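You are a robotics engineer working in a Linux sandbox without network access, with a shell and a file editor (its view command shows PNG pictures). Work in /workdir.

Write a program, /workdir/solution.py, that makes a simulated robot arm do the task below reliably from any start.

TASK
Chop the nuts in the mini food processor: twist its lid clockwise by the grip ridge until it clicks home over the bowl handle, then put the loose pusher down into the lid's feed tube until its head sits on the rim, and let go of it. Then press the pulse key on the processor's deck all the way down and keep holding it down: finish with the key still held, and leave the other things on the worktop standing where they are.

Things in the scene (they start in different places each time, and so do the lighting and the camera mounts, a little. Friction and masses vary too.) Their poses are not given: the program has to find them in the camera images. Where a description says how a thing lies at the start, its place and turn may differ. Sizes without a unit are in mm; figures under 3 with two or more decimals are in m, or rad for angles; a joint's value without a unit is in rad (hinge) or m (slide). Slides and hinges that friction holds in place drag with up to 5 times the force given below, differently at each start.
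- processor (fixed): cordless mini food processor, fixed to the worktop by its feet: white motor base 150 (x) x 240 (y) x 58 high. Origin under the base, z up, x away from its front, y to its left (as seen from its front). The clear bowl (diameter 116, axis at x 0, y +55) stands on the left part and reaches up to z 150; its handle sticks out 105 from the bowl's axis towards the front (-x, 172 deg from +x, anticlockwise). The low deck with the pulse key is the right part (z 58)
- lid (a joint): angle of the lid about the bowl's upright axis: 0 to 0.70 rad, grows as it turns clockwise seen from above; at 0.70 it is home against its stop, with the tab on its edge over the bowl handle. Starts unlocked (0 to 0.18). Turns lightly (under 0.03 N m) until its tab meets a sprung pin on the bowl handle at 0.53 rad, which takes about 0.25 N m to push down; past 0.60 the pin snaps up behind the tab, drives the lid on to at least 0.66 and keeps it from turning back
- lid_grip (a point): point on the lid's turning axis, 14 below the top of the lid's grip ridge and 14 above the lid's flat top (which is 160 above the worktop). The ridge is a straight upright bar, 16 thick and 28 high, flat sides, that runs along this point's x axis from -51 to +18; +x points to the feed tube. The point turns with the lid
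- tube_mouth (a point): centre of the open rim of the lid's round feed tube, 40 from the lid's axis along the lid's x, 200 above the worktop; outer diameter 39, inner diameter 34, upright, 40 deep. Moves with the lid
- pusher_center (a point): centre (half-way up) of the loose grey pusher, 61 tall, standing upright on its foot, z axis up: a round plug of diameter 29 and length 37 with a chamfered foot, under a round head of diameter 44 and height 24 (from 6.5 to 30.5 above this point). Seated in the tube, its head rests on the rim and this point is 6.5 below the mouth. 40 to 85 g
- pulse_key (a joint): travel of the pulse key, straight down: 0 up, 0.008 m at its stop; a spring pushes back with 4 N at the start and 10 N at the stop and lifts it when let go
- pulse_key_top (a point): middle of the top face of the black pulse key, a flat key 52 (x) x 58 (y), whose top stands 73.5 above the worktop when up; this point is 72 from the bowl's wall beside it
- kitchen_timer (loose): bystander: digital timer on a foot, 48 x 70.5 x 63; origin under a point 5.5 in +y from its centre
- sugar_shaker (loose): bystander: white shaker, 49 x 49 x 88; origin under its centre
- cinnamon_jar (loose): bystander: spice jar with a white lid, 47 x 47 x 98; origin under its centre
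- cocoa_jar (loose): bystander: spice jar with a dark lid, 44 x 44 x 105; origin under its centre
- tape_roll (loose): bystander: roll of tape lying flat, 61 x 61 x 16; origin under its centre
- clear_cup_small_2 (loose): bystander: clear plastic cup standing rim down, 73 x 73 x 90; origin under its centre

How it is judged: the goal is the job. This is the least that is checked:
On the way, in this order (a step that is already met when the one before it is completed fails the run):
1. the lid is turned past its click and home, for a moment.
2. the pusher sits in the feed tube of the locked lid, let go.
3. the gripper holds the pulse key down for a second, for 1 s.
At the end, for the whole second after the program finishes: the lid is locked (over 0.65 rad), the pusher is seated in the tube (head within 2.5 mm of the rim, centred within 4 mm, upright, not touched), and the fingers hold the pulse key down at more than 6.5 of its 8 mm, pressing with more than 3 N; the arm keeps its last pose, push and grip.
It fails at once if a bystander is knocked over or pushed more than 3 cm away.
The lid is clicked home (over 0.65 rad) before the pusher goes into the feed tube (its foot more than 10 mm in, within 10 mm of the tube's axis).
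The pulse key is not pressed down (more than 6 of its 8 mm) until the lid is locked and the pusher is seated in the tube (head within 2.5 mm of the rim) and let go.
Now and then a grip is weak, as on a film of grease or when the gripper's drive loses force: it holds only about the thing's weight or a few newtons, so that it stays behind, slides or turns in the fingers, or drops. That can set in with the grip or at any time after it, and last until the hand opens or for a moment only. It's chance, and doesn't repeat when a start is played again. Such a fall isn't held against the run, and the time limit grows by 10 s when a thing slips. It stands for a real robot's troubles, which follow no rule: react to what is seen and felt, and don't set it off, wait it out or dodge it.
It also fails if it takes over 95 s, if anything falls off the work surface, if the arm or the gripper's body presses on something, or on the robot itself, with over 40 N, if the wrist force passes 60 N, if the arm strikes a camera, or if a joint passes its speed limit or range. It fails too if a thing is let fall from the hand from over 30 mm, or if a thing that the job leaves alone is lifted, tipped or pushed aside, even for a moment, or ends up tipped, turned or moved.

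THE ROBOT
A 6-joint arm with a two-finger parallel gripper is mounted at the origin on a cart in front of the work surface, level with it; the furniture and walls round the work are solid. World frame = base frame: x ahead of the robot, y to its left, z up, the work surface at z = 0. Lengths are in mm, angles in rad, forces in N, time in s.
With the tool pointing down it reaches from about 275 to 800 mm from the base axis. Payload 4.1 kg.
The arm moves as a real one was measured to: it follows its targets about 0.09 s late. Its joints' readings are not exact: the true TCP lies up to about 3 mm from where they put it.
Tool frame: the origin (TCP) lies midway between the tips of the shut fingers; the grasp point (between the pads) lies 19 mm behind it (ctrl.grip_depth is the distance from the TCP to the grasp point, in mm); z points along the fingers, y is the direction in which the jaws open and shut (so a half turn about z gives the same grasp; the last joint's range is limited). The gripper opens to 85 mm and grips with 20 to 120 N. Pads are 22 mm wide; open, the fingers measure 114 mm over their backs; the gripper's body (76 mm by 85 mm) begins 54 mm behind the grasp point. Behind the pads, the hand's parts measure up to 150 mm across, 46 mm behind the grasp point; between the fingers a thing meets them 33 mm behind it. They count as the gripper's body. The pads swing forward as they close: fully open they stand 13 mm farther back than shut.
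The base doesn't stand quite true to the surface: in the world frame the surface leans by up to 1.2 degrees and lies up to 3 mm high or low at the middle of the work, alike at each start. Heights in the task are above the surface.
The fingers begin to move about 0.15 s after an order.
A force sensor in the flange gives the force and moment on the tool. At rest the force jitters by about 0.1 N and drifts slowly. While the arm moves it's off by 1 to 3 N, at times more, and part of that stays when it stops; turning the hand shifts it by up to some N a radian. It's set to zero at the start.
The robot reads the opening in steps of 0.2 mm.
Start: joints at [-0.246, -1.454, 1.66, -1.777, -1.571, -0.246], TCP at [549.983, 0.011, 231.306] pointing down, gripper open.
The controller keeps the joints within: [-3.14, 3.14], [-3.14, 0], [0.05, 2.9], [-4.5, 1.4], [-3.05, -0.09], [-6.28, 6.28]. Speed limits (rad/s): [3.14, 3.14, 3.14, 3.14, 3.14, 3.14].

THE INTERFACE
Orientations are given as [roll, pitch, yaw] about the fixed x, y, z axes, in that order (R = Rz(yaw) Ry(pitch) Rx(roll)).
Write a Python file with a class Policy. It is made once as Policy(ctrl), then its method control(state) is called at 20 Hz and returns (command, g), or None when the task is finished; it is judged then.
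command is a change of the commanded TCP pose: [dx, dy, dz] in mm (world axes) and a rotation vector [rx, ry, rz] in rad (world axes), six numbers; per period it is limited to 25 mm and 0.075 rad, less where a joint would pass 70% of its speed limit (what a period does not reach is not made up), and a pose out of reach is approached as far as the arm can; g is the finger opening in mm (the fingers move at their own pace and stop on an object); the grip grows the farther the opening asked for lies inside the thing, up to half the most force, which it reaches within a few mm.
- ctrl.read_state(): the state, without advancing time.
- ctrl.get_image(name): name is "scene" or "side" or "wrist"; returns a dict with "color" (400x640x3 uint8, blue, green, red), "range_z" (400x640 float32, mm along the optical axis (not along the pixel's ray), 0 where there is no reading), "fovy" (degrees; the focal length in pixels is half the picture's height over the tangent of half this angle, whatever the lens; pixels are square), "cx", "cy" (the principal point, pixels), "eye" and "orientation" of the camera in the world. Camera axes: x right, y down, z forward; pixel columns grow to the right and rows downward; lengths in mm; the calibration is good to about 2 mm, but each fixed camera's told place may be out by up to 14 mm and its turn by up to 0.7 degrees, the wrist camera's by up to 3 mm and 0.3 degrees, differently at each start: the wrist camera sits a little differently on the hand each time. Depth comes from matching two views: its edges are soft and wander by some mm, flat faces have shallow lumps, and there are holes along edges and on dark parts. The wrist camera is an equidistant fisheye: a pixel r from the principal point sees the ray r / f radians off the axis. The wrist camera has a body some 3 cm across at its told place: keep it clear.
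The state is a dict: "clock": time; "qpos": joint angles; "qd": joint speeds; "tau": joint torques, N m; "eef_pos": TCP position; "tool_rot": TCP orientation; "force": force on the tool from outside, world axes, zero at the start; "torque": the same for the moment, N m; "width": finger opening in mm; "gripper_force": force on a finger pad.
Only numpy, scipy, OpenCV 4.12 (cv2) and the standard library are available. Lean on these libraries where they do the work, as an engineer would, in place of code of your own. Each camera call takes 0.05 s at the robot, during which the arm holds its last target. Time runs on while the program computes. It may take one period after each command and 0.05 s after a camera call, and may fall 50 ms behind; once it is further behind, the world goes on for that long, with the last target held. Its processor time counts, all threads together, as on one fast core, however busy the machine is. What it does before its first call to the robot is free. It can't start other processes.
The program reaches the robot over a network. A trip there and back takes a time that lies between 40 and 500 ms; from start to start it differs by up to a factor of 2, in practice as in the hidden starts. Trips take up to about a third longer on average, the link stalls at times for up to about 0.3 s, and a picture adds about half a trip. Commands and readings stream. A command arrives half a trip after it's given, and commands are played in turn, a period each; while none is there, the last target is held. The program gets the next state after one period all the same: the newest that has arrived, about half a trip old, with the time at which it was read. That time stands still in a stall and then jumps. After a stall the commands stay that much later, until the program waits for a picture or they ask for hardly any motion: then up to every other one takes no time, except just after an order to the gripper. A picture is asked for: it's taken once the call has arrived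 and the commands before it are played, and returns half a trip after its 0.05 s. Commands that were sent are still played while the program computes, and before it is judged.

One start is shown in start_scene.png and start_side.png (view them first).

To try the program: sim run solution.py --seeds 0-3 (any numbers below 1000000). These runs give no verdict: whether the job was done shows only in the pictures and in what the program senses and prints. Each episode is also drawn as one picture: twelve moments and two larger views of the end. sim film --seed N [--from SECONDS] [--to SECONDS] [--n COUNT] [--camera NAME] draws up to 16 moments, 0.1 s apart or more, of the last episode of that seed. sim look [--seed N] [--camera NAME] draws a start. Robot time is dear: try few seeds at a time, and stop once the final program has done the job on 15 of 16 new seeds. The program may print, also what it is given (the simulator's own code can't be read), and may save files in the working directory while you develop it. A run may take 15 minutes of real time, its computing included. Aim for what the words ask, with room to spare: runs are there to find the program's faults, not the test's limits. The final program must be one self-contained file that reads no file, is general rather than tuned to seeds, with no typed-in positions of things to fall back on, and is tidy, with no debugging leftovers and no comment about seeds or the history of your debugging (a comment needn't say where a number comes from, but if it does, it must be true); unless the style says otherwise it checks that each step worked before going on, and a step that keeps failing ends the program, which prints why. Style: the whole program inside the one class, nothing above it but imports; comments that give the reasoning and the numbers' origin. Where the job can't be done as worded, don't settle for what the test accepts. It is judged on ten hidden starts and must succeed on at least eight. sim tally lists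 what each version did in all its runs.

View /workdir/start_scene.png

View /workdir/start_side.png

```bash
cd /workdir; ls -la; sim --help; sim run --help; sim look --help; sim film --help; nproc; python3 -V
```

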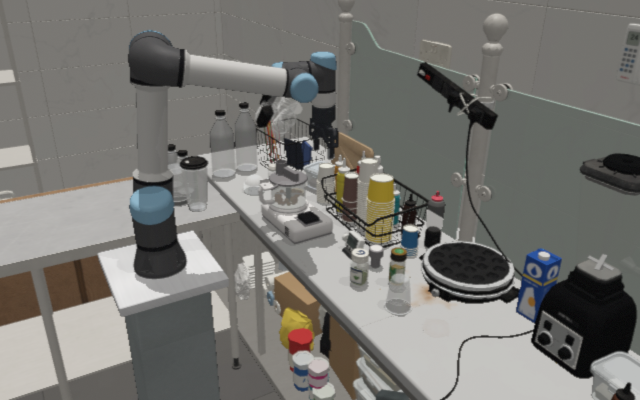

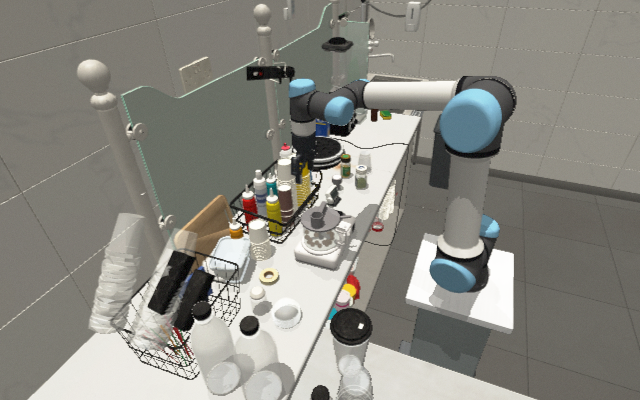

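```text
total 712
drwxr-xr-x  3 agent agent   4096 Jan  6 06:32 .
drwxr-xr-x 23 root  root    4096 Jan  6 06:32 ..
drwxr-xr-x  2 agent agent   4096 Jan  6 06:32 pics
-rw-r--r--  1 agent agent 299921 Jan  1  1970 start_scene.png
-rw-r--r--  1 agent agent 411491 Jan  1  1970 start_side.png
usage: sim [-h] {run,look,film,tally} ...

positional arguments:
  {run,look,film,tally}

options:
  -h, --help            show this help message and exit
usage: sim run [-h] [--seeds SEEDS] [--film] program

positional arguments:
  program

options:
  -h, --help     show this help message and exit
  --seeds SEEDS
  --film
usage: sim look [-h] [--seed SEED] [--camera CAMERA]

options:
  -h, --help       show this help message and exit
  --seed SEED
  --camera CAMERA
usage: sim film [-h] [--seed SEED] [--from START] [--to STOP] [--n N]
                [--camera CAMERA]

options:
  -h, --help       show this help message and exit
  --seed SEED
  --from START
  --to STOP
  --n N
  --camera CAMERA
4
Python 3.13.15
```

```bash
cd /workdir; for s in 0 1 2 3; do sim look --seed $s --camera wrist; done; sim look --seed 0; ls pics; sim tally; python3 -c "import matplotlib; print('mpl')"; pip list 2>/dev/null
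```

```text
picture: /workdir/pics/look_1.png
picture: /workdir/pics/look_2.png
picture: /workdir/pics/look_3.png
picture: /workdir/pics/look_4.png
picture: /workdir/pics/look_5.png
look_1.png
look_2.png
look_3.png
look_4.png
look_5.png
no runs yet
Traceback (most recent call last):
  File "<string>", line 1, in <module>
    import matplotlib; print('mpl')
    ^^^^^^^^^^^^^^^^^
ModuleNotFoundError: No module named 'matplotlib'
```

View /workdir/pics/look_1.png

View /workdir/pics/look_2.png

View /workdir/pics/look_3.png

View /workdir/pics/look_4.png

View /workdir/pics/look_5.png

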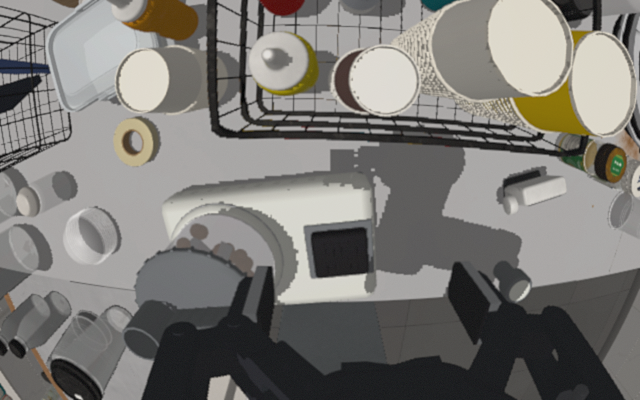

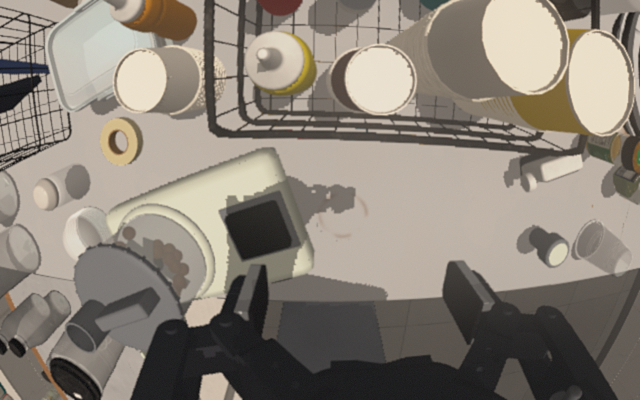

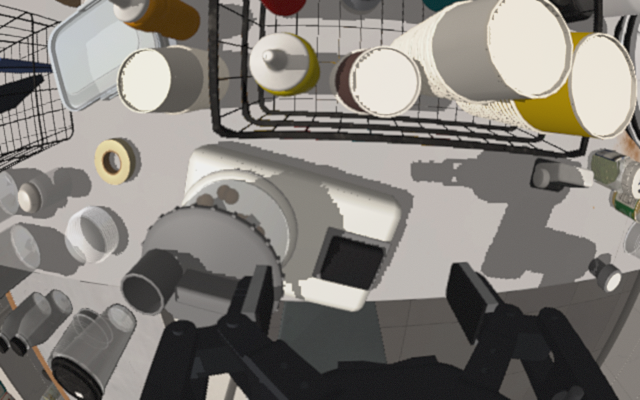

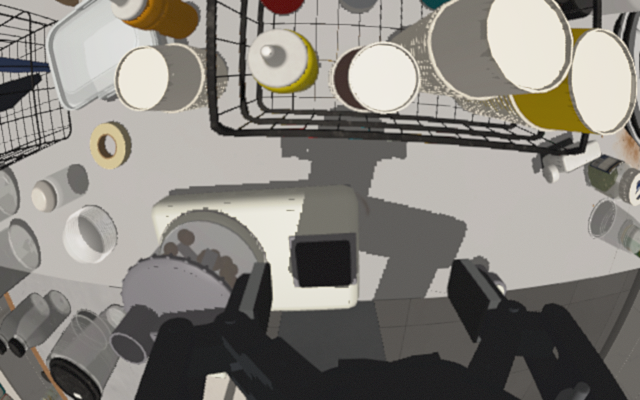

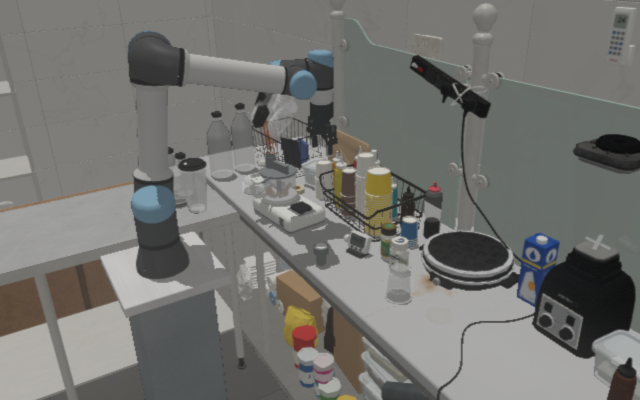

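```bash
cd /workdir; mkdir -p dev data; cat > dev/cap.py <<'E'
import numpy as np, pickle, time, os
from scipy.spatial.transform import Rotation as Ro
class Policy:
    def __init__(s, ctrl):
        s.c=ctrl; s.log=[]; s.gen=s.run(); s.tag=len(os.listdir('/workdir/data'))
    def control(s, st):
        s.st=st
        return next(s.gen,None)
    def snap(s,names):
        for n in names:
            t=s.c.read_state()['clock']
            im=s.c.get_image(n); st=s.c.read_state()
            s.log.append((n,im,st))
            print(n,t,st['clock'],np.round(im['eye'],1),np.round(im['orientation'],3),im['fovy'],im['cx'],im['cy'],np.round(st['eef_pos'],1))
    def move(s,d,n):
        for i in range(n):
            w=(np.cos(np.pi*i/n)-np.cos(np.pi*(i+1)/n))/2
            yield np.array(d)*w,85
        for i in range(8): yield np.zeros(6),85
    def run(s):
        print(s.st, s.c.grip_depth, [a for a in dir(s.c) if a[0]!='_'])
        s.snap(['wrist','scene','side'])
        yield from s.move([-130,0,70,0,0,0],20)
        s.snap(['wrist'])
        yield from s.move([0,-200,0,0,0,0],20)
        s.snap(['wrist'])
        pickle.dump(s.log,open('/workdir/data/c%d.pkl'%s.tag,'wb'))
E
sim run dev/cap.py --seeds 0-1; ls data
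```

```text
seed 0: ran (4.78 s)
  peaks (forces smoothed over 0.04 s; joint_speed as a share of its limit): {'wrist_N': 1.18, 'joint_speed': 0.21}
  printed:
    {'clock': 0.0, 'qpos': array([-0.24612 , -1.453512,  1.660032, -1.777296, -1.5708  , -0.246132]), 'qd': array([ 0.00081161, -0.00047267, -0.00168318, -0.00068209, -0.00156029,
           -0.00028844]), 'tau': array([ 6.17801025e-01, -2.80007339e+01, -2.26478671e+01, -2.51377056e+00,
            3.00098199e-02,  2.12867901e-03]), 'eef_pos': array([5.49970266e+02, 2.82603355e-03, 2.31296651e+02]), 'tool_rot': array([-3.14159126e+00,  2.06091810e-05,  1.20000517e-05]), 'force': array([0., 0., 0.]), 'torque': array([-7.81701398e-05, -1.09987884e-03,  6.65328149e-04]), 'gripper_force': 0.0, 'width': 85.34} 18.700000000000003 ['MotionError', 'get_image', 'grip_depth', 'read_state']
    wrist 0.0 0.1083 [633.4  19.8 373.1] [ 2.808  0.    -1.57 ] 62.496731936646945 317.41007138885004 197.19176292598007 [550.    0.  231.3]
    scene 0.1083 0.2333 [ -299.3 -1424.7   884.5] [-2.013  0.027 -0.539] 40.002578557221256 315.21782908919744 195.39286733760656 [550.    0.  231.3]
    side 0.2333 0.375 [ 68.4 942.  878.8] [-2.172 -0.003 -2.751] 55.93819596450861 322.17691248734644 194.40123568651143 [550.    0.  231.3]
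    wrist 1.775 1.925 [503.4  19.8 443.1] [ 2.808  0.    -1.57 ] 62.496731936646945 317.41007138885004 197.19176292598007 [420.    0.  301.3]
    wrist 3.3167 3.4583 [ 503.4 -180.2  443.1] [ 2.808  0.    -1.57 ] 62.496731936646945 317.41007138885004 197.19176292598007 [ 420.  -200.   301.3]
seed 1: ran (5.09 s)
  peaks (forces smoothed over 0.04 s; joint_speed as a share of its limit): {'wrist_N': 1.34, 'joint_speed': 0.21}
  printed:
    {'clock': 0.0, 'qpos': array([-0.246096, -1.453488,  1.660008, -1.777308, -1.5708  , -0.246096]), 'qd': array([-3.36571801e-04,  3.36717181e-04, -1.43829432e-03, -6.01645226e-05,
            1.63473292e-03,  1.16029678e-03]), 'tau': array([ 6.18931225e-01, -2.80075682e+01, -2.26452876e+01, -2.51299657e+00,
            3.57690695e-02,  4.89736081e-03]), 'eef_pos': array([5.49983272e+02, 1.27582054e-02, 2.31296657e+02]), 'tool_rot': array([3.14159112e+00, 8.97078027e-06, 8.41149372e-12]), 'force': array([0., 0., 0.]), 'torque': array([0.01274822, 0.00849832, 0.00480367]), 'gripper_force': 0.0, 'width': 85.34} 18.700000000000003 ['MotionError', 'get_image', 'grip_depth', 'read_state']
    wrist 0.0 0.1333 [633.4  19.8 373.1] [ 2.808  0.    -1.57 ] 62.496731936646945 317.41007138885004 197.19176292598007 [550.    0.  231.3]
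    scene 0.1333 0.3417 [ -279.6 -1404.1   879. ] [-2.013 -0.005 -0.53 ] 40.002578557221256 315.21782908919744 195.39286733760656 [550.    0.  231.3]
    side 0.3417 0.5417 [ 86.2 946.7 902.8] [-2.185 -0.007 -2.772] 55.93819596450861 322.17691248734644 194.40123568651143 [550.    0.  231.3]
    wrist 1.9417 2.15 [503.4  19.8 443.1] [ 2.808  0.    -1.57 ] 62.496731936646945 317.41007138885004 197.19176292598007 [420.    0.  301.3]
    wrist 3.55 3.7417 [ 503.4 -180.2  443.1] [ 2.808  0.    -1.57 ] 62.496731936646945 317.41007138885004 197.19176292598007 [ 420.  -200.   301.3]
seed 0 drawn, picture: /workdir/pics/film_2_0.png
seed 1 drawn, picture: /workdir/pics/film_2_1.png
2 run
c0.pkl
```

```bash
cd /workdir; cat > dev/util.py <<'E'
import numpy as np, cv2, pickle
from scipy.spatial.transform import Rotation as Ro
def rays(im,fish=True):
    f=200/np.tan(np.radians(im['fovy'])/2)
    v,u=np.mgrid[:400,:640]; x=(u-im['cx'])/f; y=(v-im['cy'])/f
    if fish:
        r=np.hypot(x,y)+1e-9; k=np.tan(r)/r; x=x*k;y=y*k
    return np.dstack([x,y,np.ones_like(x)])
def cloud(im,fish=True):
    R=Ro.from_euler('xyz',im['orientation']).as_matrix()
    P=(rays(im,fish)*im['range_z'][...,None])@R.T+im['eye']
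    P[im['range_z']<=0]=np.nan
    return P
def hcol(z,lo=-10,hi=220):
    c=cv2.applyColorMap(np.clip((np.nan_to_num(z)-lo)/(hi-lo)*255,0,255).astype('u1'),cv2.COLORMAP_TURBO); c[np.isnan(z)]=0; return c
def top(im,fish=True,x=(300,750),y=(-450,350),s=1.5):
    P=cloud(im,fish).reshape(-1,3); C=im['color'].reshape(-1,3); ok=~np.isnan(P[:,0]); P=P[ok];C=C[ok]
    o=np.argsort(P[:,2]);P=P[o];C=C[o]
    H=int((x[1]-x[0])*s);W=int((y[1]-y[0])*s)
    r=((x[1]-P[:,0])*s).astype(int);c=((y[1]-P[:,1])*s).astype(int);ok=(r>=0)&(r<H-1)&(c>=0)&(c<W-1)&(P[:,2]<260)
    Z=np.full((H,W),np.nan);I=np.zeros((H,W,3),'u1')
    Z[r[ok],c[ok]]=P[ok,2];I[r[ok],c[ok]]=C[ok]
    return I,Z
E
cat > dev/v.py <<'E'
from util import *
L=pickle.load(open('../data/c0.pkl','rb'))
rows=[np.hstack([im['color'],hcol(cloud(im,n=='wrist')[...,2])]) for n,im,st in L if n=='wrist']
cv2.imwrite('../pics/a.png',np.vstack(rows))
cv2.imwrite('../pics/b.png',np.vstack([hcol(top(im)[1]) for n,im,st in L[3:]]))
E
cd dev; python3 v.py
```

View /workdir/pics/a.png

View /workdir/pics/b.png

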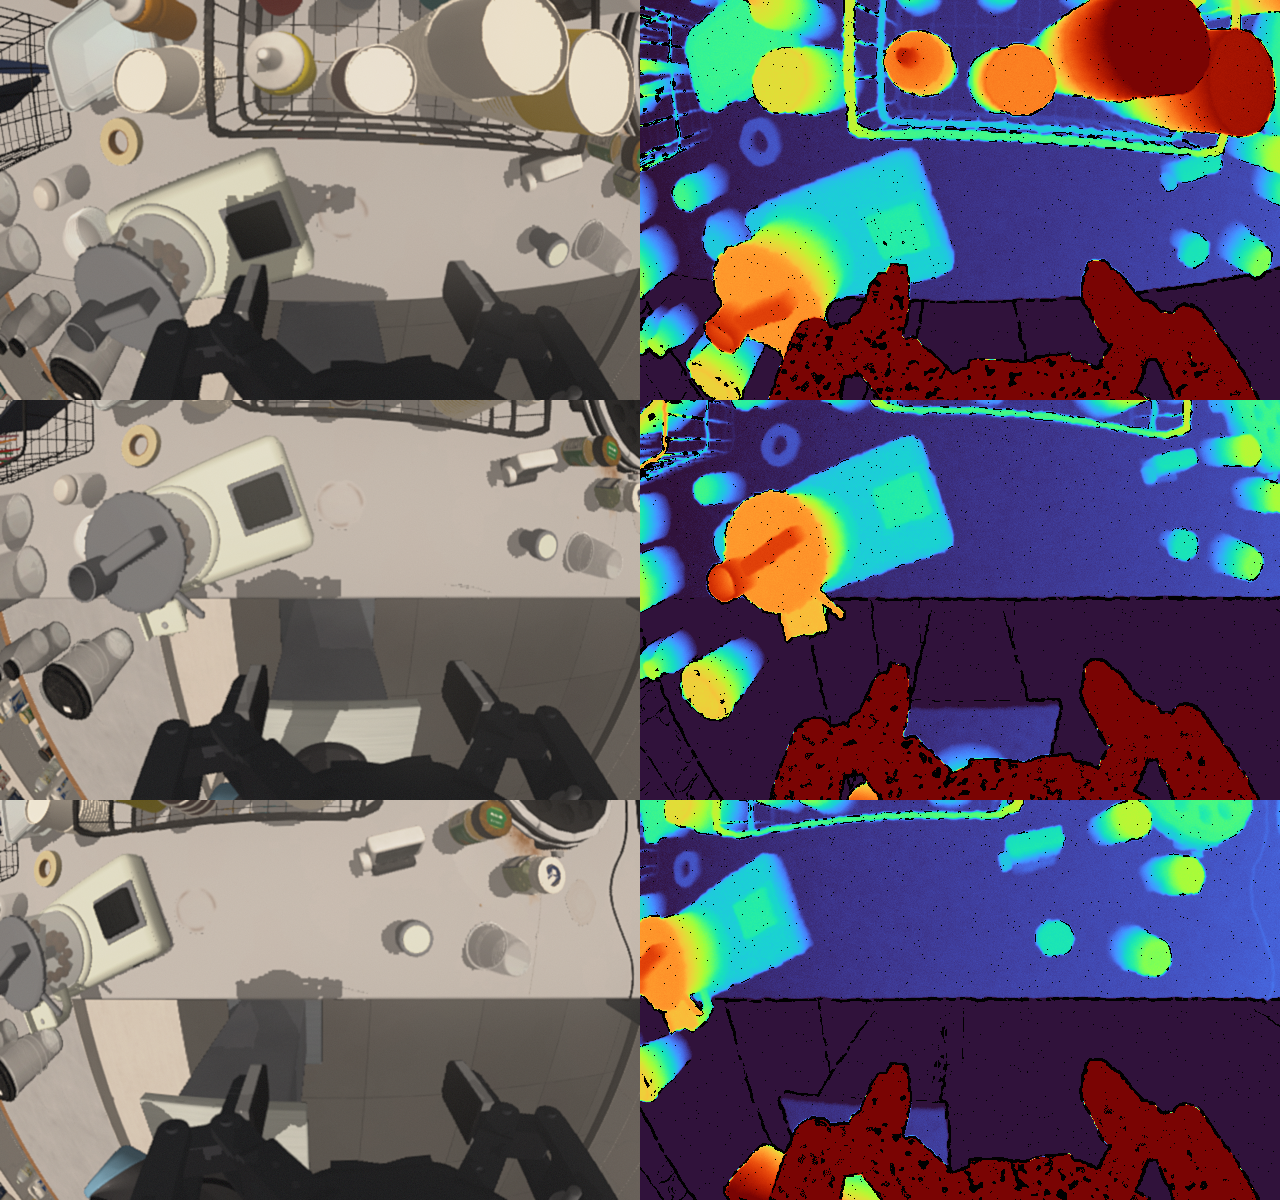

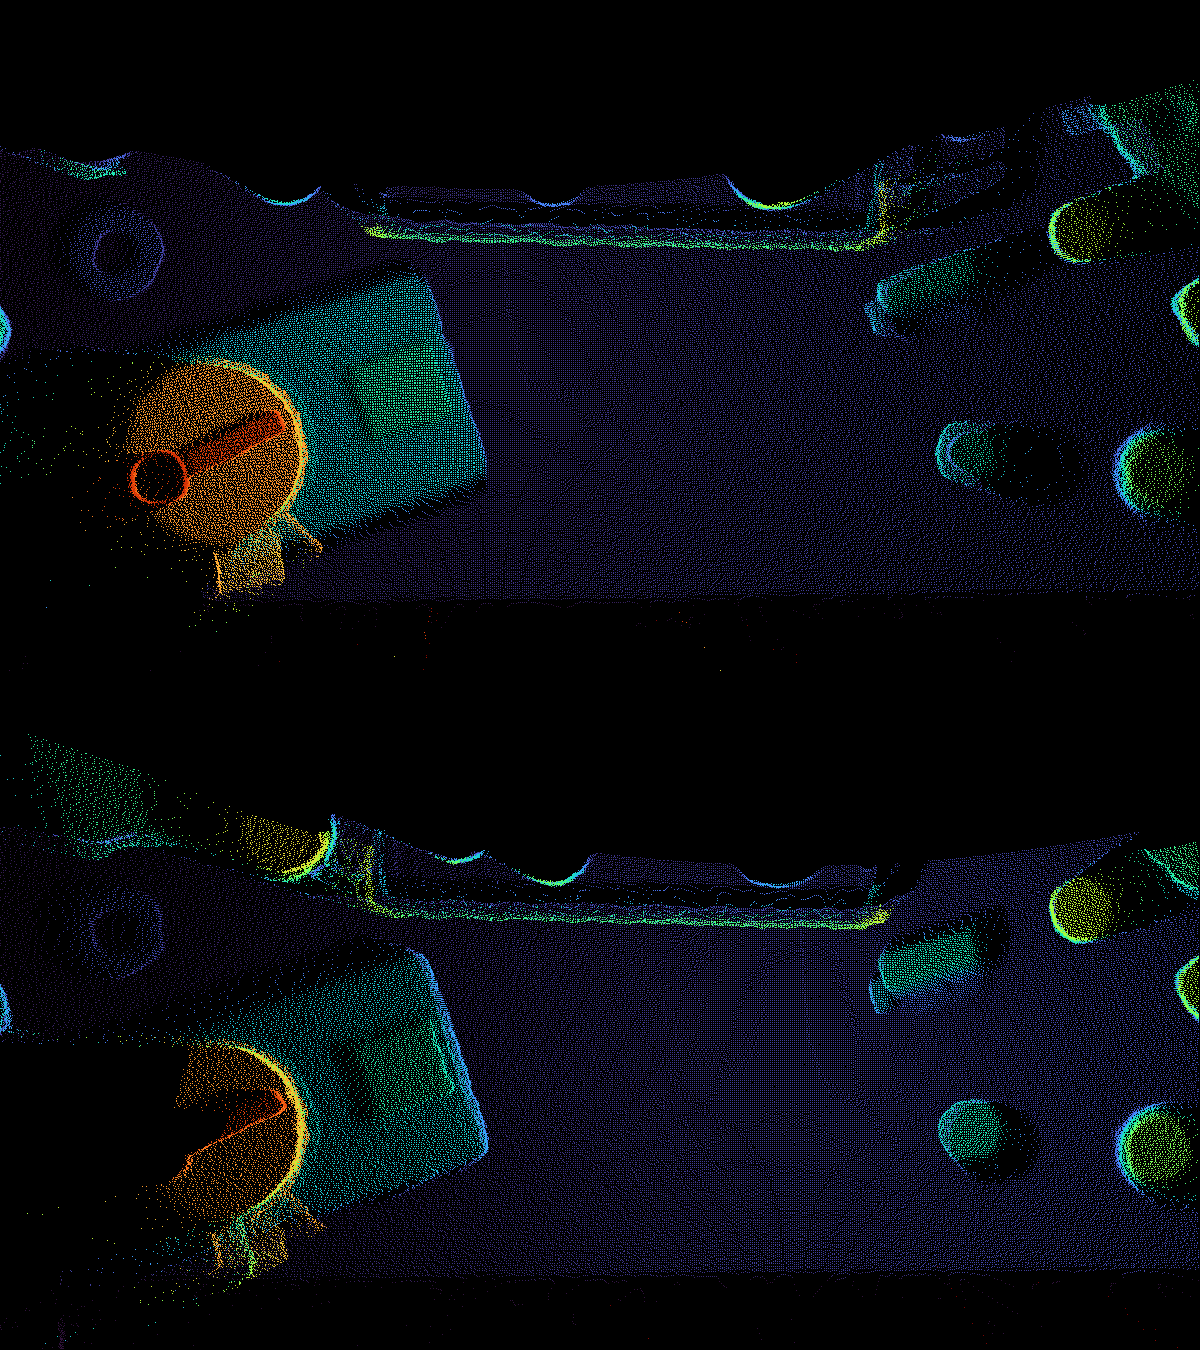

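```bash
cd /workdir/dev; cat > v.py <<'E'
from util import *
L=pickle.load(open('../data/c0.pkl','rb'))
for k in (0,3,4):
    im=L[k][1]; P=cloud(im).reshape(-1,3); P=P[~np.isnan(P[:,0])]
    Q=P[(abs(P[:,2])<25)&(P[:,0]>300)&(abs(P[:,1])<450)]
    for tol in (25,10,5,3,2):
        A=np.c_[Q[:,0]-500,Q[:,1],np.ones(len(Q))]; c=np.linalg.lstsq(A,Q[:,2],rcond=None)[0]; r=Q[:,2]-A@c; Q=Q[abs(r)<tol]
    print(np.degrees(c[:2]),c[2],r.std(),len(Q))
    if k==3:
        h=P[:,2]-np.c_[P[:,0]-500,P[:,1],np.ones(len(P))]@c
        n=np.array([-c[0],-c[1],1]);n/=np.linalg.norm(n); R=Ro.align_vectors([n],[[0,0,1]])[0].as_matrix()
        S=(P-[500,0,c[2]])@R+[500,0,0]
        m=(S[:,0]>330)&(S[:,0]<600)&(S[:,1]>10)&(S[:,1]<290)&(S[:,2]<220)&(S[:,2]>30)
        S=S[m];S=S[np.argsort(S[:,2])]
        I=np.zeros((1080,1120,3),'u1');C=hcol(S[:,2][None],50,205)[0]
        for p,cc in zip(S,C): cv2.circle(I,(int((290-p[1])*4),int((600-p[0])*4)),1,cc.tolist(),-1)
        cv2.imwrite('../pics/a.png',I)
        hh,e=np.histogram(S[:,2],np.arange(50,210,1.)); print([(a,int(b)) for a,b in zip(e.tolist(),hh) if b>90])
        cv2.imwrite('../pics/b.png',cv2.resize(im['color'][20:260,40:330],None,fx=4,fy=4,interpolation=cv2.INTER_CUBIC))
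E
python3 v.py
```

View /workdir/pics/a.png

View /workdir/pics/b.png

```text
[-0.02970751 -1.02298229] 0.03490710157753878 0.9397646769022315 62258
[-0.08425165 -1.02913153] -0.03329474394604344 0.9694255646834657 59307
[(50.0, 121), (51.0, 110), (52.0, 151), (53.0, 259), (54.0, 372), (55.0, 503), (56.0, 1039), (57.0, 2440), (58.0, 2224), (59.0, 955), (60.0, 468), (61.0, 278), (62.0, 176), (63.0, 179), (64.0, 208), (65.0, 227), (66.0, 204), (67.0, 164), (68.0, 108), (69.0, 123), (70.0, 136), (71.0, 187), (72.0, 547), (73.0, 901), (74.0, 525), (75.0, 119), (81.0, 99), (144.0, 195), (145.0, 419), (146.0, 276), (153.0, 99), (154.0, 139), (155.0, 173), (156.0, 188), (157.0, 315), (158.0, 811), (159.0, 2573), (160.0, 2546), (161.0, 595), (185.0, 109), (186.0, 167), (187.0, 419), (188.0, 395), (189.0, 108)]
[-0.07839228 -1.09507788] 0.30407292226972094 0.9448766535645741 62183
```

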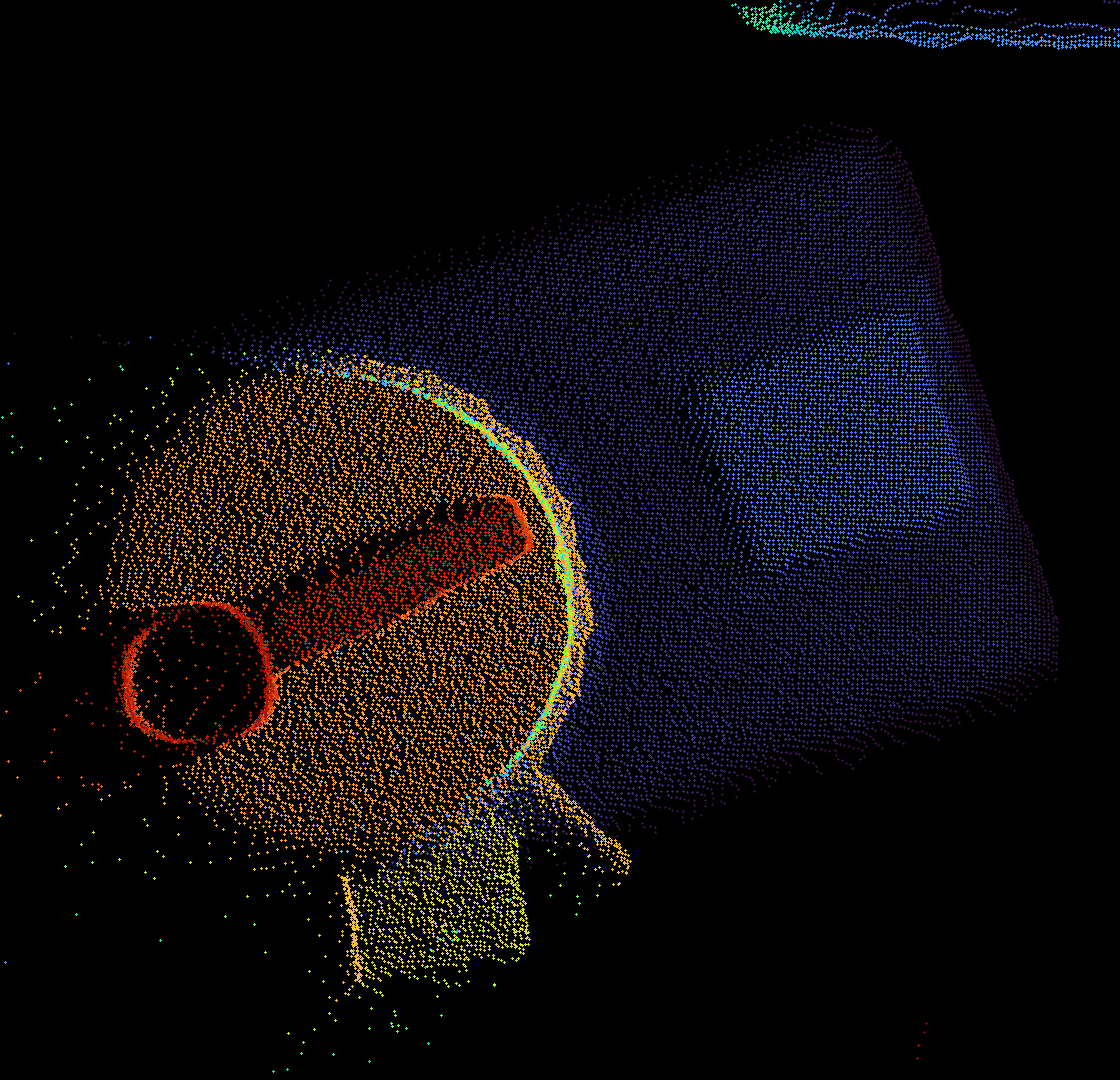

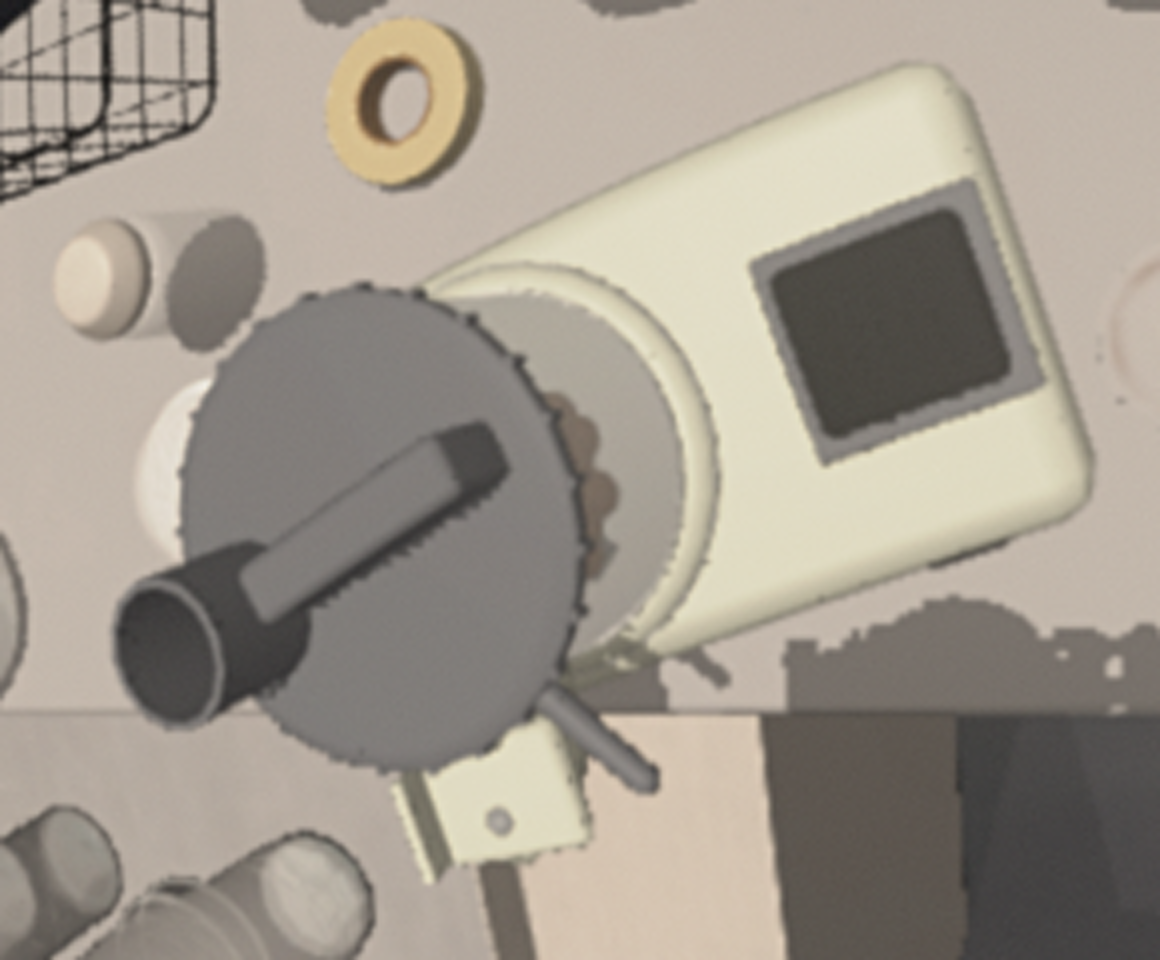

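```bash
cd /workdir/dev; cat > v.py <<'E'
from util import *
L=pickle.load(open('../data/c0.pkl','rb'))
I=np.zeros((900,1300,3),'u1')
for k,col in zip((0,3,4),[(255,255,0),(0,255,0),(0,0,255)]):
    n,im,st=L[k]; P=cloud(im).reshape(-1,3); P=P[~np.isnan(P[:,0])]
    R=Ro.from_euler('xyz',st['tool_rot']).as_matrix(); T=(P-st['eef_pos'])@R
    print((im['eye']-st['eef_pos'])@R)
    T=T[(abs(T[:,0])<45)&(abs(T[:,1])<80)&(T[:,2]<10)&(T[:,2]>-100)]
    for p in T:
        I[int(500+p[2]*5),int(450+p[1]*5)]=col
        I[int(500+p[2]*5),int(1070+p[0]*5)]=col
        if p[2]>-45: I[int(720+p[0]*5),int(450+p[1]*5)]=col
    for s in (1,-1):
        m=(T[:,2]>-40)&(T[:,2]<-18)&(abs(T[:,0])<7)&(abs(T[:,1]-s*42)<6); print(s,np.median(T[m,1]),T[m,1].std(),m.sum())
        m=(T[:,2]>-40)&(T[:,2]<-18)&(T[:,0]>5)&(abs(T[:,1]-s*48)<2); print('  x',np.median(T[m,0]),m.sum())
for y in (-42.5,0,42.5): cv2.line(I,(int(450+y*5),0),(int(450+y*5),900),(90,90,90))
for x in (-11,11): cv2.line(I,(int(1070+x*5),0),(int(1070+x*5),900),(90,90,90));cv2.line(I,(0,int(720+x*5)),(900,int(720+x*5)),(90,90,90))
for z in (0,-13): cv2.line(I,(0,500+z*5),(1300,500+z*5),(90,90,90))
cv2.imwrite('../pics/a.png',I)
E
python3 v.py
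```

View /workdir/pics/a.png

```text
[  83.3918638   -19.81941837 -141.81328115]
1 42.19901236951312 0.4042133325937763 583
  x 8.881872443327415 131
-1 -43.10518744665166 0.2310738538636412 206
  x 8.793070689559547 233
[  83.38989521  -19.81448434 -141.80260686]
1 42.083101514800646 0.412313009964897 587
  x 8.75933921231039 142
-1 -42.998061161828524 0.2614223195209664 273
  x 8.725246168259384 225
[  83.39007983  -19.81639013 -141.79249579]
1 42.052489421515325 0.43734535976972116 573
  x 8.689864344827118 144
-1 -42.8426878691606 0.23205874073722563 258
  x 8.69016229517425 219
```

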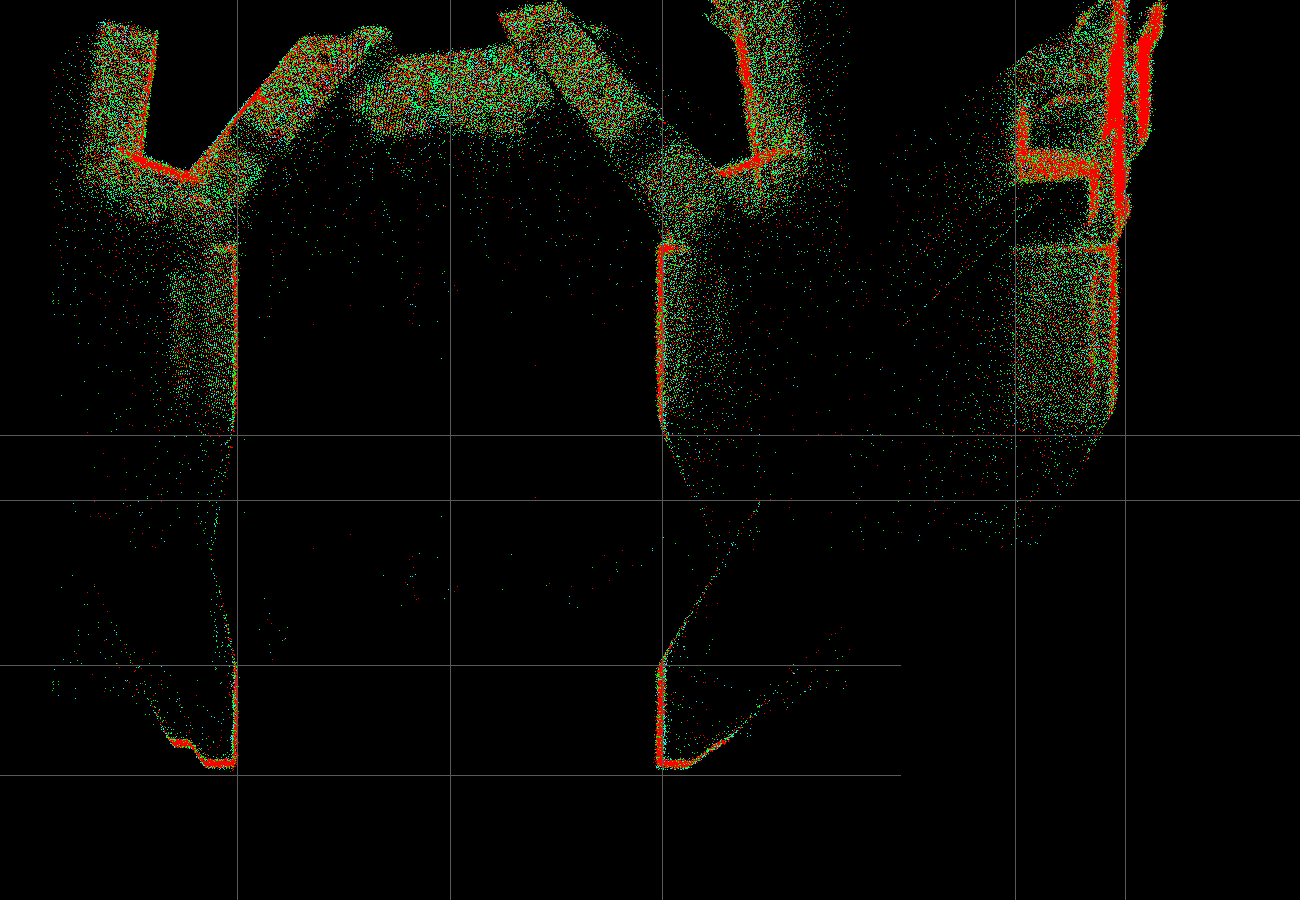

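```bash
cd /workdir; cat > solution.py <<'E'
import cv2
import numpy as np
from scipy.optimize import least_squares
from scipy.spatial.transform import Rotation


class Policy:
    DT = 0.05
    LID_TOP, RIDGE_TOP, MOUTH, KEY_TOP = 160.0, 188.0, 200.0, 73.5
    TUBE_OFFSET, KEY_OFFSET = 40.0, 130.0
    LID_HOME = 0.70
    LID_ZERO = np.radians(100)
    UP = np.array([0.0, 0.0, 1.0])
    CELL = 2.0
    MAP_ORIGIN = np.array([250.0, -600.0])
    MAP_SHAPE = (275, 600)

    def __init__(self, ctrl):
        self.ctrl = ctrl
        self.state = None
        self.opening = 85.0
        self.lean, self.origin = Rotation.identity(), np.zeros(3)
        self.camera_shift = np.zeros(3)
        self.rays = None
        self.script = self._job()

    def control(self, state):
        self.state = state
        try:
            return next(self.script, None)
        except RuntimeError as reason:
            print(f"Stopped: {reason}")
            return None

    def _job(self):
        yield from self._survey()
        yield from self._lock_lid()
        yield from self._seat_pusher()
        yield from self._hold_key()
        print("Done")

    def _say(self, text):
        print(f"{self.state['clock']:5.1f} s  {text}")

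    # ---- steps
    def _survey(self):
        self._adopt_pose()
        yield from self._move(self.pos + [-130, 0, 70])
        yield from self._wait(0.3)
        self._calibrate_camera()
        self._level(self._look()[0])
        self._adopt_pose()
        points, grey = self._look()
        self.scene = points
        self.lid, self.heading = self._fit_lid(points, *self._find_lid(points))
        self.key = self._find_key(points, grey)
        self.pusher = self._find_pusher(points)
        self._say(f"lid {self.lid.round(1)} {self._lid_angle():.3f} key {self.key.round(1)} {np.linalg.norm((self.key-self.lid)[:2]):.1f} pusher {self.pusher.round(1)}")

    def _lid_angle(self):
        to_bowl = self.lid - self.key
        yaw = np.arctan2(to_bowl[1], to_bowl[0]) - np.pi / 2
        return self._wrap(yaw + self.LID_ZERO - self.heading)

    def _mouth(self):
        return self.lid + self.TUBE_OFFSET * self._unit(self.heading) + (self.MOUTH - self.LID_TOP) * self.UP

    def _inspect_lid(self):
        self.opening = 85.0
        yield from self._move(self._mouth() + 40 * self.UP, self._down(self.heading - np.pi))
        yield from self._wait(0.25)
        self.lid, self.heading = self._fit_lid(self._look()[0], self.lid, self.heading)
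        self._say(f"lid {self.lid.round(1)} at {self._lid_angle():.3f} rad")

    def _lock_lid(self):
        yield from self._inspect_lid()
        for _ in range(4):
            yield from self._twist()
            yield from self._inspect_lid()
            if self._lid_angle() > 0.63:
                return
        raise RuntimeError("the lid does not click home")

    def _twist(self):
        start = self._lid_angle()
        grip = self.lid - 10 * self._unit(self.heading) + 7 * self.UP
        self.opening = 40.0
        yield from self._move(grip + 45 * self.UP, self._down(self.heading - np.pi))
        if not (yield from self._advance(grip, 60, 12)):
            raise RuntimeError("blocked")
        yield from self._wait(0.3)
        zero, zero_moment = self._wrench()
        self.opening = 20.0
        yield from self._wait(0.5)
        self.opening = 8.0
        for _ in range(16):
            yield self._command(self.pos + self._give(zero), self.rot)
        turned = 0.0
        while start + turned < self.LID_HOME + 0.08:
            force, moment = self._wrench()
            torque = (moment - zero_moment + np.cross(self.pos - self.lid, force - zero) / 1000)[2]
            if torque > 0.6:
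                break
            step = (0.35 if start + turned < 0.58 else 0.1) * self.DT
            turn = Rotation.from_rotvec(-step * self.UP)
            turned += step
            yield self._command(self.lid + turn.apply(self.pos - self.lid) + self._give(zero), turn * self.rot)
        self._say(f"turned to {start+turned:.3f} torque {torque:.2f}")
        self.heading -= min(turned, self.LID_HOME - start)
        yield from self._wait(0.2)
        self.opening = 40.0
        yield from self._wait(0.6)
        yield from self._move(self.pos + 55 * self.UP)

    def _give(self, zero):
        force = (self._wrench()[0] - zero) * [1, 1, 0]
        return np.clip(0.006 * (force - np.clip(force, -2, 2)), -0.2, 0.2)

    def _seat_pusher(self):
        rot = self._down(-np.pi / 2)
        yield from self._move([*self.pusher[:2], self.pos[2]], rot)
        yield from self._move([*self.pusher[:2], 125])
        yield from self._wait(0.25)
        points = self._look()[0]
        self.pusher, axis, q = self._fit_pusher(points, self.pusher, self.UP)
        self._say(f"pusher {self.pusher.round(1)} {axis.round(3)} {q:.2f}")
        self.opening = 62.0
        yield from self._move([*self.pusher[:2], 85])
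        if not (yield from self._advance([*self.pusher[:2], 31], 70, 10)):
            raise RuntimeError("blocked")
        yield from self._wait(0.2)
        self.opening = 30.0
        yield from self._wait(0.9)
        held = self.rot.inv().apply(self.pusher - self.pos)
        yield from self._move(self.pos + 15 * self.UP)
        yield from self._wait(0.25)
        c, axis, q = self._fit_pusher(self._look()[0], self.pos + self.rot.apply(held), self.UP)
        self._say(f"held {held.round(1)} -> {self.rot.inv().apply(c - self.pos).round(1)} {axis.round(3)} {q:.2f}")
        mouth = self._mouth()
        yield from self._move([*self.pos[:2], mouth[2] + 50])
        yield from self._move(mouth + 50 * self.UP, self._down(self.heading - np.pi))
        yield from self._wait(0.25)
        points = self._look()[0]
        c, axis, q = self._fit_pusher(points, self.pos + self.rot.apply(held), self.UP)
        self._say(f"held {self.rot.inv().apply(c - self.pos).round(1)} {axis.round(3)} {q:.2f}")
        print(self._fit_lid(points[points[:, 2] < 205], self.lid, self.heading), self.lid, self.heading)
        shift = mouth - 6.5 * self.UP - c
        seat = self.pos + shift
        yield from self._move(seat + 43 * self.UP)
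        yield from self._wait(0.2)
        ok = yield from self._advance(seat + 5 * self.UP, 20, 5)
        if ok:
            yield from self._advance(seat - 4 * self.UP, 6, 4)
        self._say(f"seat {ok} {self.pos - seat}")
        if self.pos[2] - seat[2] > 4:
            raise RuntimeError("blocked")
        self.opening = 85.0
        yield from self._wait(0.8)
        yield from self._move(self.pos + 65 * self.UP)
        yield from self._wait(0.25)
        c, axis, q = self._fit_pusher(self._look()[0], mouth - 6.5 * self.UP, self.UP)
        self._say(f"seated {(c - mouth).round(1)} {axis.round(3)} {q:.2f}")

    def _hold_key(self):
        away = self.key - self.lid
        yield from self._move([*self.key[:2], self.pos[2]], self._down(np.arctan2(away[1], away[0])))
        yield from self._wait(0.25)
        self.key = self._find_key(*self._look())
        self._say(f"key {self.key.round(1)} lid {self._lid_angle():.3f}")
        self.opening = 0.0
        yield from self._wait(0.4)
        yield from self._move(self.key + 12 * self.UP, speed=200)
        yield from self._wait(0.4)
        yield from self._advance(self.key - 4 * self.UP, 12, 13)
        yield from self._advance(self.key - 13 * self.UP, 3, 10)
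        yield from self._wait(1.5)
        self._say(f"key {self.pos - self.key} {self._wrench()[0]}")

    # ---- motion
    @staticmethod
    def _wrap(angle):
        return (angle + np.pi) % (2 * np.pi) - np.pi

    @staticmethod
    def _unit(angle):
        return np.array([np.cos(angle), np.sin(angle), 0.0])

    @staticmethod
    def _down(yaw):
        return Rotation.from_euler("xyz", [np.pi, 0, yaw])

    def _measured_pose(self):
        back = self.lean.inv()
        return (back.apply(self.state["eef_pos"] - self.origin),
                back * Rotation.from_euler("xyz", self.state["tool_rot"]))

    def _adopt_pose(self):
        self.pos, self.rot = self._measured_pose()

    def _wrench(self):
        return self.lean.inv().apply([self.state["force"], self.state["torque"]])

    def _command(self, pos, rot):
        change = self.lean.apply([pos - self.pos, (rot * self.rot.inv()).as_rotvec()])
        self.pos, self.rot = np.array(pos, float), rot
        return change.ravel(), self.opening

    def _wait(self, seconds):
        for _ in range(round(seconds / self.DT)):
            yield self._command(self.pos, self.rot)

    def _move(self, pos, rot=None, speed=300.0):
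        pos0, rot0 = self.pos, self.rot
        way = np.asarray(pos, float) - pos0
        turn = np.zeros(3) if rot is None else (rot * rot0.inv()).as_rotvec()
        length, angle = np.linalg.norm(way), np.linalg.norm(turn)
        seconds = max(np.pi / 2 * length / speed, np.pi / 2 * angle / 1.2, np.pi * np.sqrt(length / 2 / 1000), 0.2)
        count = int(np.ceil(seconds / self.DT))
        for k in range(1, count + 1):
            share = (1 - np.cos(np.pi * k / count)) / 2
            yield self._command(pos0 + share * way, Rotation.from_rotvec(share * turn) * rot0)

    def _advance(self, pos, speed, limit):
        pos0, zero = self.pos, self._wrench()[0]
        way = np.asarray(pos, float) - pos0
        length = np.linalg.norm(way)
        count = int(np.ceil(length / speed / self.DT))
        for k in range(1, count + 1):
            if (zero - self._wrench()[0]) @ way > limit * length:
                return False
            yield self._command(pos0 + way * k / count, self.rot)
        return True

    # ---- vision
    def _picture(self):
        image = self.ctrl.get_image("wrist")
        self.state = self.ctrl.read_state()
        depth = image["range_z"]
        if self.rays is None:
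            focal = depth.shape[0] / 2 / np.tan(np.radians(image["fovy"]) / 2)
            row, col = np.indices(depth.shape)
            x, y = (col - image["cx"]) / focal, (row - image["cy"]) / focal
            off_axis = np.maximum(np.hypot(x, y), 1e-9)
            stretch = np.tan(off_axis) / off_axis
            self.rays = np.dstack([x * stretch, y * stretch, np.ones_like(x)])
        valid = (depth > 0) & (depth < 800)
        camera = self.lean.inv() * Rotation.from_euler("xyz", image["orientation"])
        self.eye = self.lean.inv().apply(image["eye"] - self.origin) + self.rot.apply(self.camera_shift)
        points = (self.rays[valid] * depth[valid, None]) @ camera.as_matrix().T + self.eye
        return points, cv2.cvtColor(image["color"], cv2.COLOR_BGR2GRAY)[valid]

    def _look(self):
        points, grey = self._picture()
        x, y, z = ((points - self.pos) @ self.rot.as_matrix()).T
        half = self.state["width"] / 2
        hand = (abs(x) < 45) & (abs(y) < 85) & (z < -42)
        hand |= (abs(x) < 16) & (abs(y) > half - 2.5) & (abs(y) < half + 22) & (z < 3)
        return points[~hand], grey[~hand]

    def _calibrate_camera(self):
        points = self._picture()[0]
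        pos, rot = self._measured_pose()
        x, y, z = rot.inv().apply(points - pos).T
        half = self.state["width"] / 2
        pad = (z > -42) & (z < -22)
        faces = [y[pad & (abs(x) < 6) & (abs(y - side * half) < 6)] for side in (1, -1)]
        if min(map(len, faces)) < 30:
            raise RuntimeError("the finger pads are not seen")
        middle = np.mean([np.median(face) for face in faces])
        edge = np.median(x[pad & (x > 4) & (x < 18) & (abs(abs(y - middle) - half - 3.5) < 2)])
        self.camera_shift = np.array([11 - edge, -middle, 0])
        print("shift", self.camera_shift)

    def _level(self, points):
        near = points[(abs(points[:, 2]) < 20) & (points[:, 0] > 300) & (abs(points[:, 1]) < 450)][::5]
        for band in (10, 5, 3, 2, 2):
            design = np.c_[near[:, :2], np.ones(len(near))]
            plane = np.linalg.lstsq(design, near[:, 2], rcond=None)[0]
            near = near[abs(design @ plane - near[:, 2]) < band]
        self.lean = Rotation.align_vectors([[-plane[0], -plane[1], 1]], [self.UP])[0]
        self.origin = plane[2] * self.UP

    def _cells(self, points):
        index = np.floor((points[:, :2] - self.MAP_ORIGIN) / self.CELL).astype(int)
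        index = index[((index >= 0) & (index < self.MAP_SHAPE)).all(1)]
        cells = np.zeros(self.MAP_SHAPE, np.uint8)
        cells[index[:, 0], index[:, 1]] = 1
        return cv2.morphologyEx(cells, cv2.MORPH_CLOSE, np.ones((2, 2), np.uint8), anchor=(0, 0)) if False else cv2.morphologyEx(cells, cv2.MORPH_CLOSE, np.ones((3, 3), np.uint8))

    def _disc_share(self, cells, inner, outer):
        reach = int(outer / self.CELL)
        radius = np.hypot(*np.mgrid[-reach:reach + 1, -reach:reach + 1]) * self.CELL
        ring = ((radius >= inner) & (radius <= outer)).astype(np.float32)
        return cv2.filter2D(cells.astype(np.float32), -1, ring / ring.sum(), borderType=cv2.BORDER_CONSTANT)

    def _peak(self, score):
        index = np.unravel_index(score.argmax(), score.shape)
        return self.MAP_ORIGIN + (np.array(index) + 0.5) * self.CELL, score[index]

    def _find_lid(self, points):
        z = points[:, 2]
        level = self._cells(points[abs(z - self.LID_TOP) < 4])
        centre, score = self._peak(self._disc_share(level, 0, 61) - self._disc_share(level, 65, 80))
        offset = points[:, :2] - centre
        near = np.linalg.norm(offset, axis=1) < 65
        ridge, rim = offset[near & (abs(z - self.RIDGE_TOP) < 3)], offset[near & (abs(z - self.MOUTH) < 5)]
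        if score < 0.4 or min(len(ridge), len(rim)) < 20:
            raise RuntimeError("the lid is not seen")
        along = np.linalg.eigh(np.cov(ridge.T))[1][:, 1]
        along *= np.sign(np.median(rim @ along))
        return np.r_[centre, self.LID_TOP], np.arctan2(along[1], along[0])

    @staticmethod
    def _box(*excess):
        excess = np.array(excess)
        return np.linalg.norm(np.maximum(excess, 0), axis=0) + np.minimum(excess.max(0), 0)

    def _fit_lid(self, points, centre, heading):
        offset = points - centre
        radius = np.hypot(offset[:, 0], offset[:, 1])
        points = points[(offset[:, 2] > -5) & (offset[:, 2] < 46) & (radius < np.where(offset[:, 2] > 5, 68, 55))]
        if len(points) < 500:
            raise RuntimeError("the lid is not seen")
        points = points[::len(points) // 4000 + 1]

        def distance(pose):
            x, y, z = Rotation.from_rotvec(-pose[3] * self.UP).apply(points - pose[:3]).T
            ridge = self._box(abs(x + 16.5) - 34.5, abs(y) - 8, z - 28)
            tube = self._box(abs(np.hypot(x - self.TUBE_OFFSET, y) - 18.25) - 1.25, z - 40)
            return np.minimum(z, np.minimum(ridge, tube))

        pose = np.r_[centre, heading]
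        for scale in (3.0, 0.6):
            fit = least_squares(distance, pose, loss="cauchy", f_scale=scale, x_scale=[1, 1, 1, 0.03], max_nfev=25)
            pose = fit.x
        print("lid fit", np.mean(abs(fit.fun) < 1.5))
        return pose[:3], pose[3]

    def _find_key(self, points, grey):
        radius = np.linalg.norm(points[:, :2] - self.lid[:2], axis=1)
        around = abs(radius - self.KEY_OFFSET) < 42
        deck = np.median(grey[around & (abs(points[:, 2] - 58) < 2)])
        top = around & (abs(points[:, 2] - self.KEY_TOP) < 4) & (grey < 0.6 * deck)
        centre, score = self._peak(self._disc_share(self._cells(points[top]), 0, 32))
        if score < 0.5:
            raise RuntimeError("the pulse key is not seen")
        top &= np.linalg.norm(points[:, :2] - centre, axis=1) < 42
        centre = self.MAP_ORIGIN + (np.argwhere(self._cells(points[top])).mean(0) + 0.5) * self.CELL
        return np.r_[centre, np.median(points[top, 2])]

    def _find_pusher(self, points):
        z = points[:, 2]
        level, raised = self._cells(points[abs(z - 61) < 4]), self._cells(points[z > 45])
        centre, score = self._peak(self._disc_share(level, 0, 20) - 2 * self._disc_share(raised, 26, 34))
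        print("pusher score", score)
        if score < 0.6:
            raise RuntimeError("the pusher is not seen")
        return np.r_[centre, 30.5]

    def _fit_pusher(self, points, centre, axis):
        frame = Rotation.align_vectors([axis], [self.UP])[0]

        def distance(pose, points):
            x, y, z = (frame * Rotation.from_rotvec([*pose[3:], 0])).inv().apply(points - pose[:3]).T
            r = np.hypot(x, y)
            return np.minimum(self._box(r - 22, abs(z - 18.5) - 12), self._box(r - 14.5, abs(z) - 30.5))

        pose = np.r_[centre, 0, 0]
        points = points[(np.linalg.norm(points - centre, axis=1) < 55) & (points[:, 2] > 5)]
        for reach, scale in ((10, 2.0), (4, 0.5)):
            near = points[distance(pose, points) < reach]
            if len(near) < 100:
                return centre, axis, 0.0
            near = near[::len(near) // 2500 + 1]
            fit = least_squares(distance, pose, args=(near,), loss="cauchy", f_scale=scale, x_scale=[1, 1, 1, 0.03, 0.03], max_nfev=25)
            pose = fit.x
        return pose[:3], (frame * Rotation.from_rotvec([*pose[3:], 0])).apply(self.UP), np.mean(abs(fit.fun) < 1.5)
E
cat > dev/wrap.txt <<'E'


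import pickle as _pk, hashlib as _hl, sys as _sys
_Base = Policy
class _Ctrl:
    def __init__(s, c, owner): s.c, s.o = c, owner; s.grip_depth = c.grip_depth
    def read_state(s): return s.c.read_state()
    def get_image(s, n):
        im = s.c.get_image(n); o = s.o
        o.pics.append(dict(im=im, st=s.c.read_state(), pos=o.pos.copy(), rot=o.rot.as_quat(), lean=o.lean.as_quat(), origin=o.origin.copy(), shift=o.camera_shift.copy(), where=o._where()))
        if o.tag is None: o.tag = _hl.md5(im['color'].tobytes()).hexdigest()[:5]; print('TAG', o.tag)
        return im
class Policy(_Base):
    def __init__(s, ctrl):
        s.pics, s.trace, s.tag = [], [], None
        _Base.__init__(s, _Ctrl(ctrl, s))
    def _where(s):
        f, names = _sys._getframe(2), []
        while f is not None and f.f_code.co_name != 'control': names.append(f.f_code.co_name); f = f.f_back
        return names[::-1]
    def control(s, state):
        out = None
        try:
            out = _Base.control(s, state)
            g, names = s.script, []
            while g is not None and hasattr(g, 'gi_code'): names.append(g.gi_code.co_name); g = g.gi_yieldfrom
            s.trace.append(dict(st=state, pos=s.pos.copy(), rot=s.rot.as_quat(), g=s.opening, where=names, lean=s.lean.as_quat(), origin=s.origin.copy()))
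            return out
        finally:
            if out is None: _pk.dump((s.pics, s.trace), open('/workdir/data/%s.pkl' % s.tag, 'wb'))
E
cat > dev/go.sh <<'E'
cd /workdir; cat solution.py dev/wrap.txt $2 > dev/logged.py; sim run dev/logged.py --seeds $1
E
cat > dev/off.py <<'E'
from util import *
import sys,time; sys.path.insert(0,'..')
from solution import Policy
L=pickle.load(open('../data/c0.pkl','rb'))
class C:
    def get_image(s,n): return L[3][1]
    def read_state(s): return L[3][2]
p=Policy(C()); p.state=L[3][2]
t=time.time()
for _ in p._survey(): pass
print(time.time()-t)
E
cd dev; python3 off.py
```

```text
shift [2.23486742 0.42189033 0.        ]
lid fit 0.937210132001427
pusher score 0.85438025
  2.1 s  lid [449.8 205.1 160.1] 0.049 key [491.5  81.5  73.4] 130.4 pusher [ 449.  -299.    30.5]
0.8902921676635742
```

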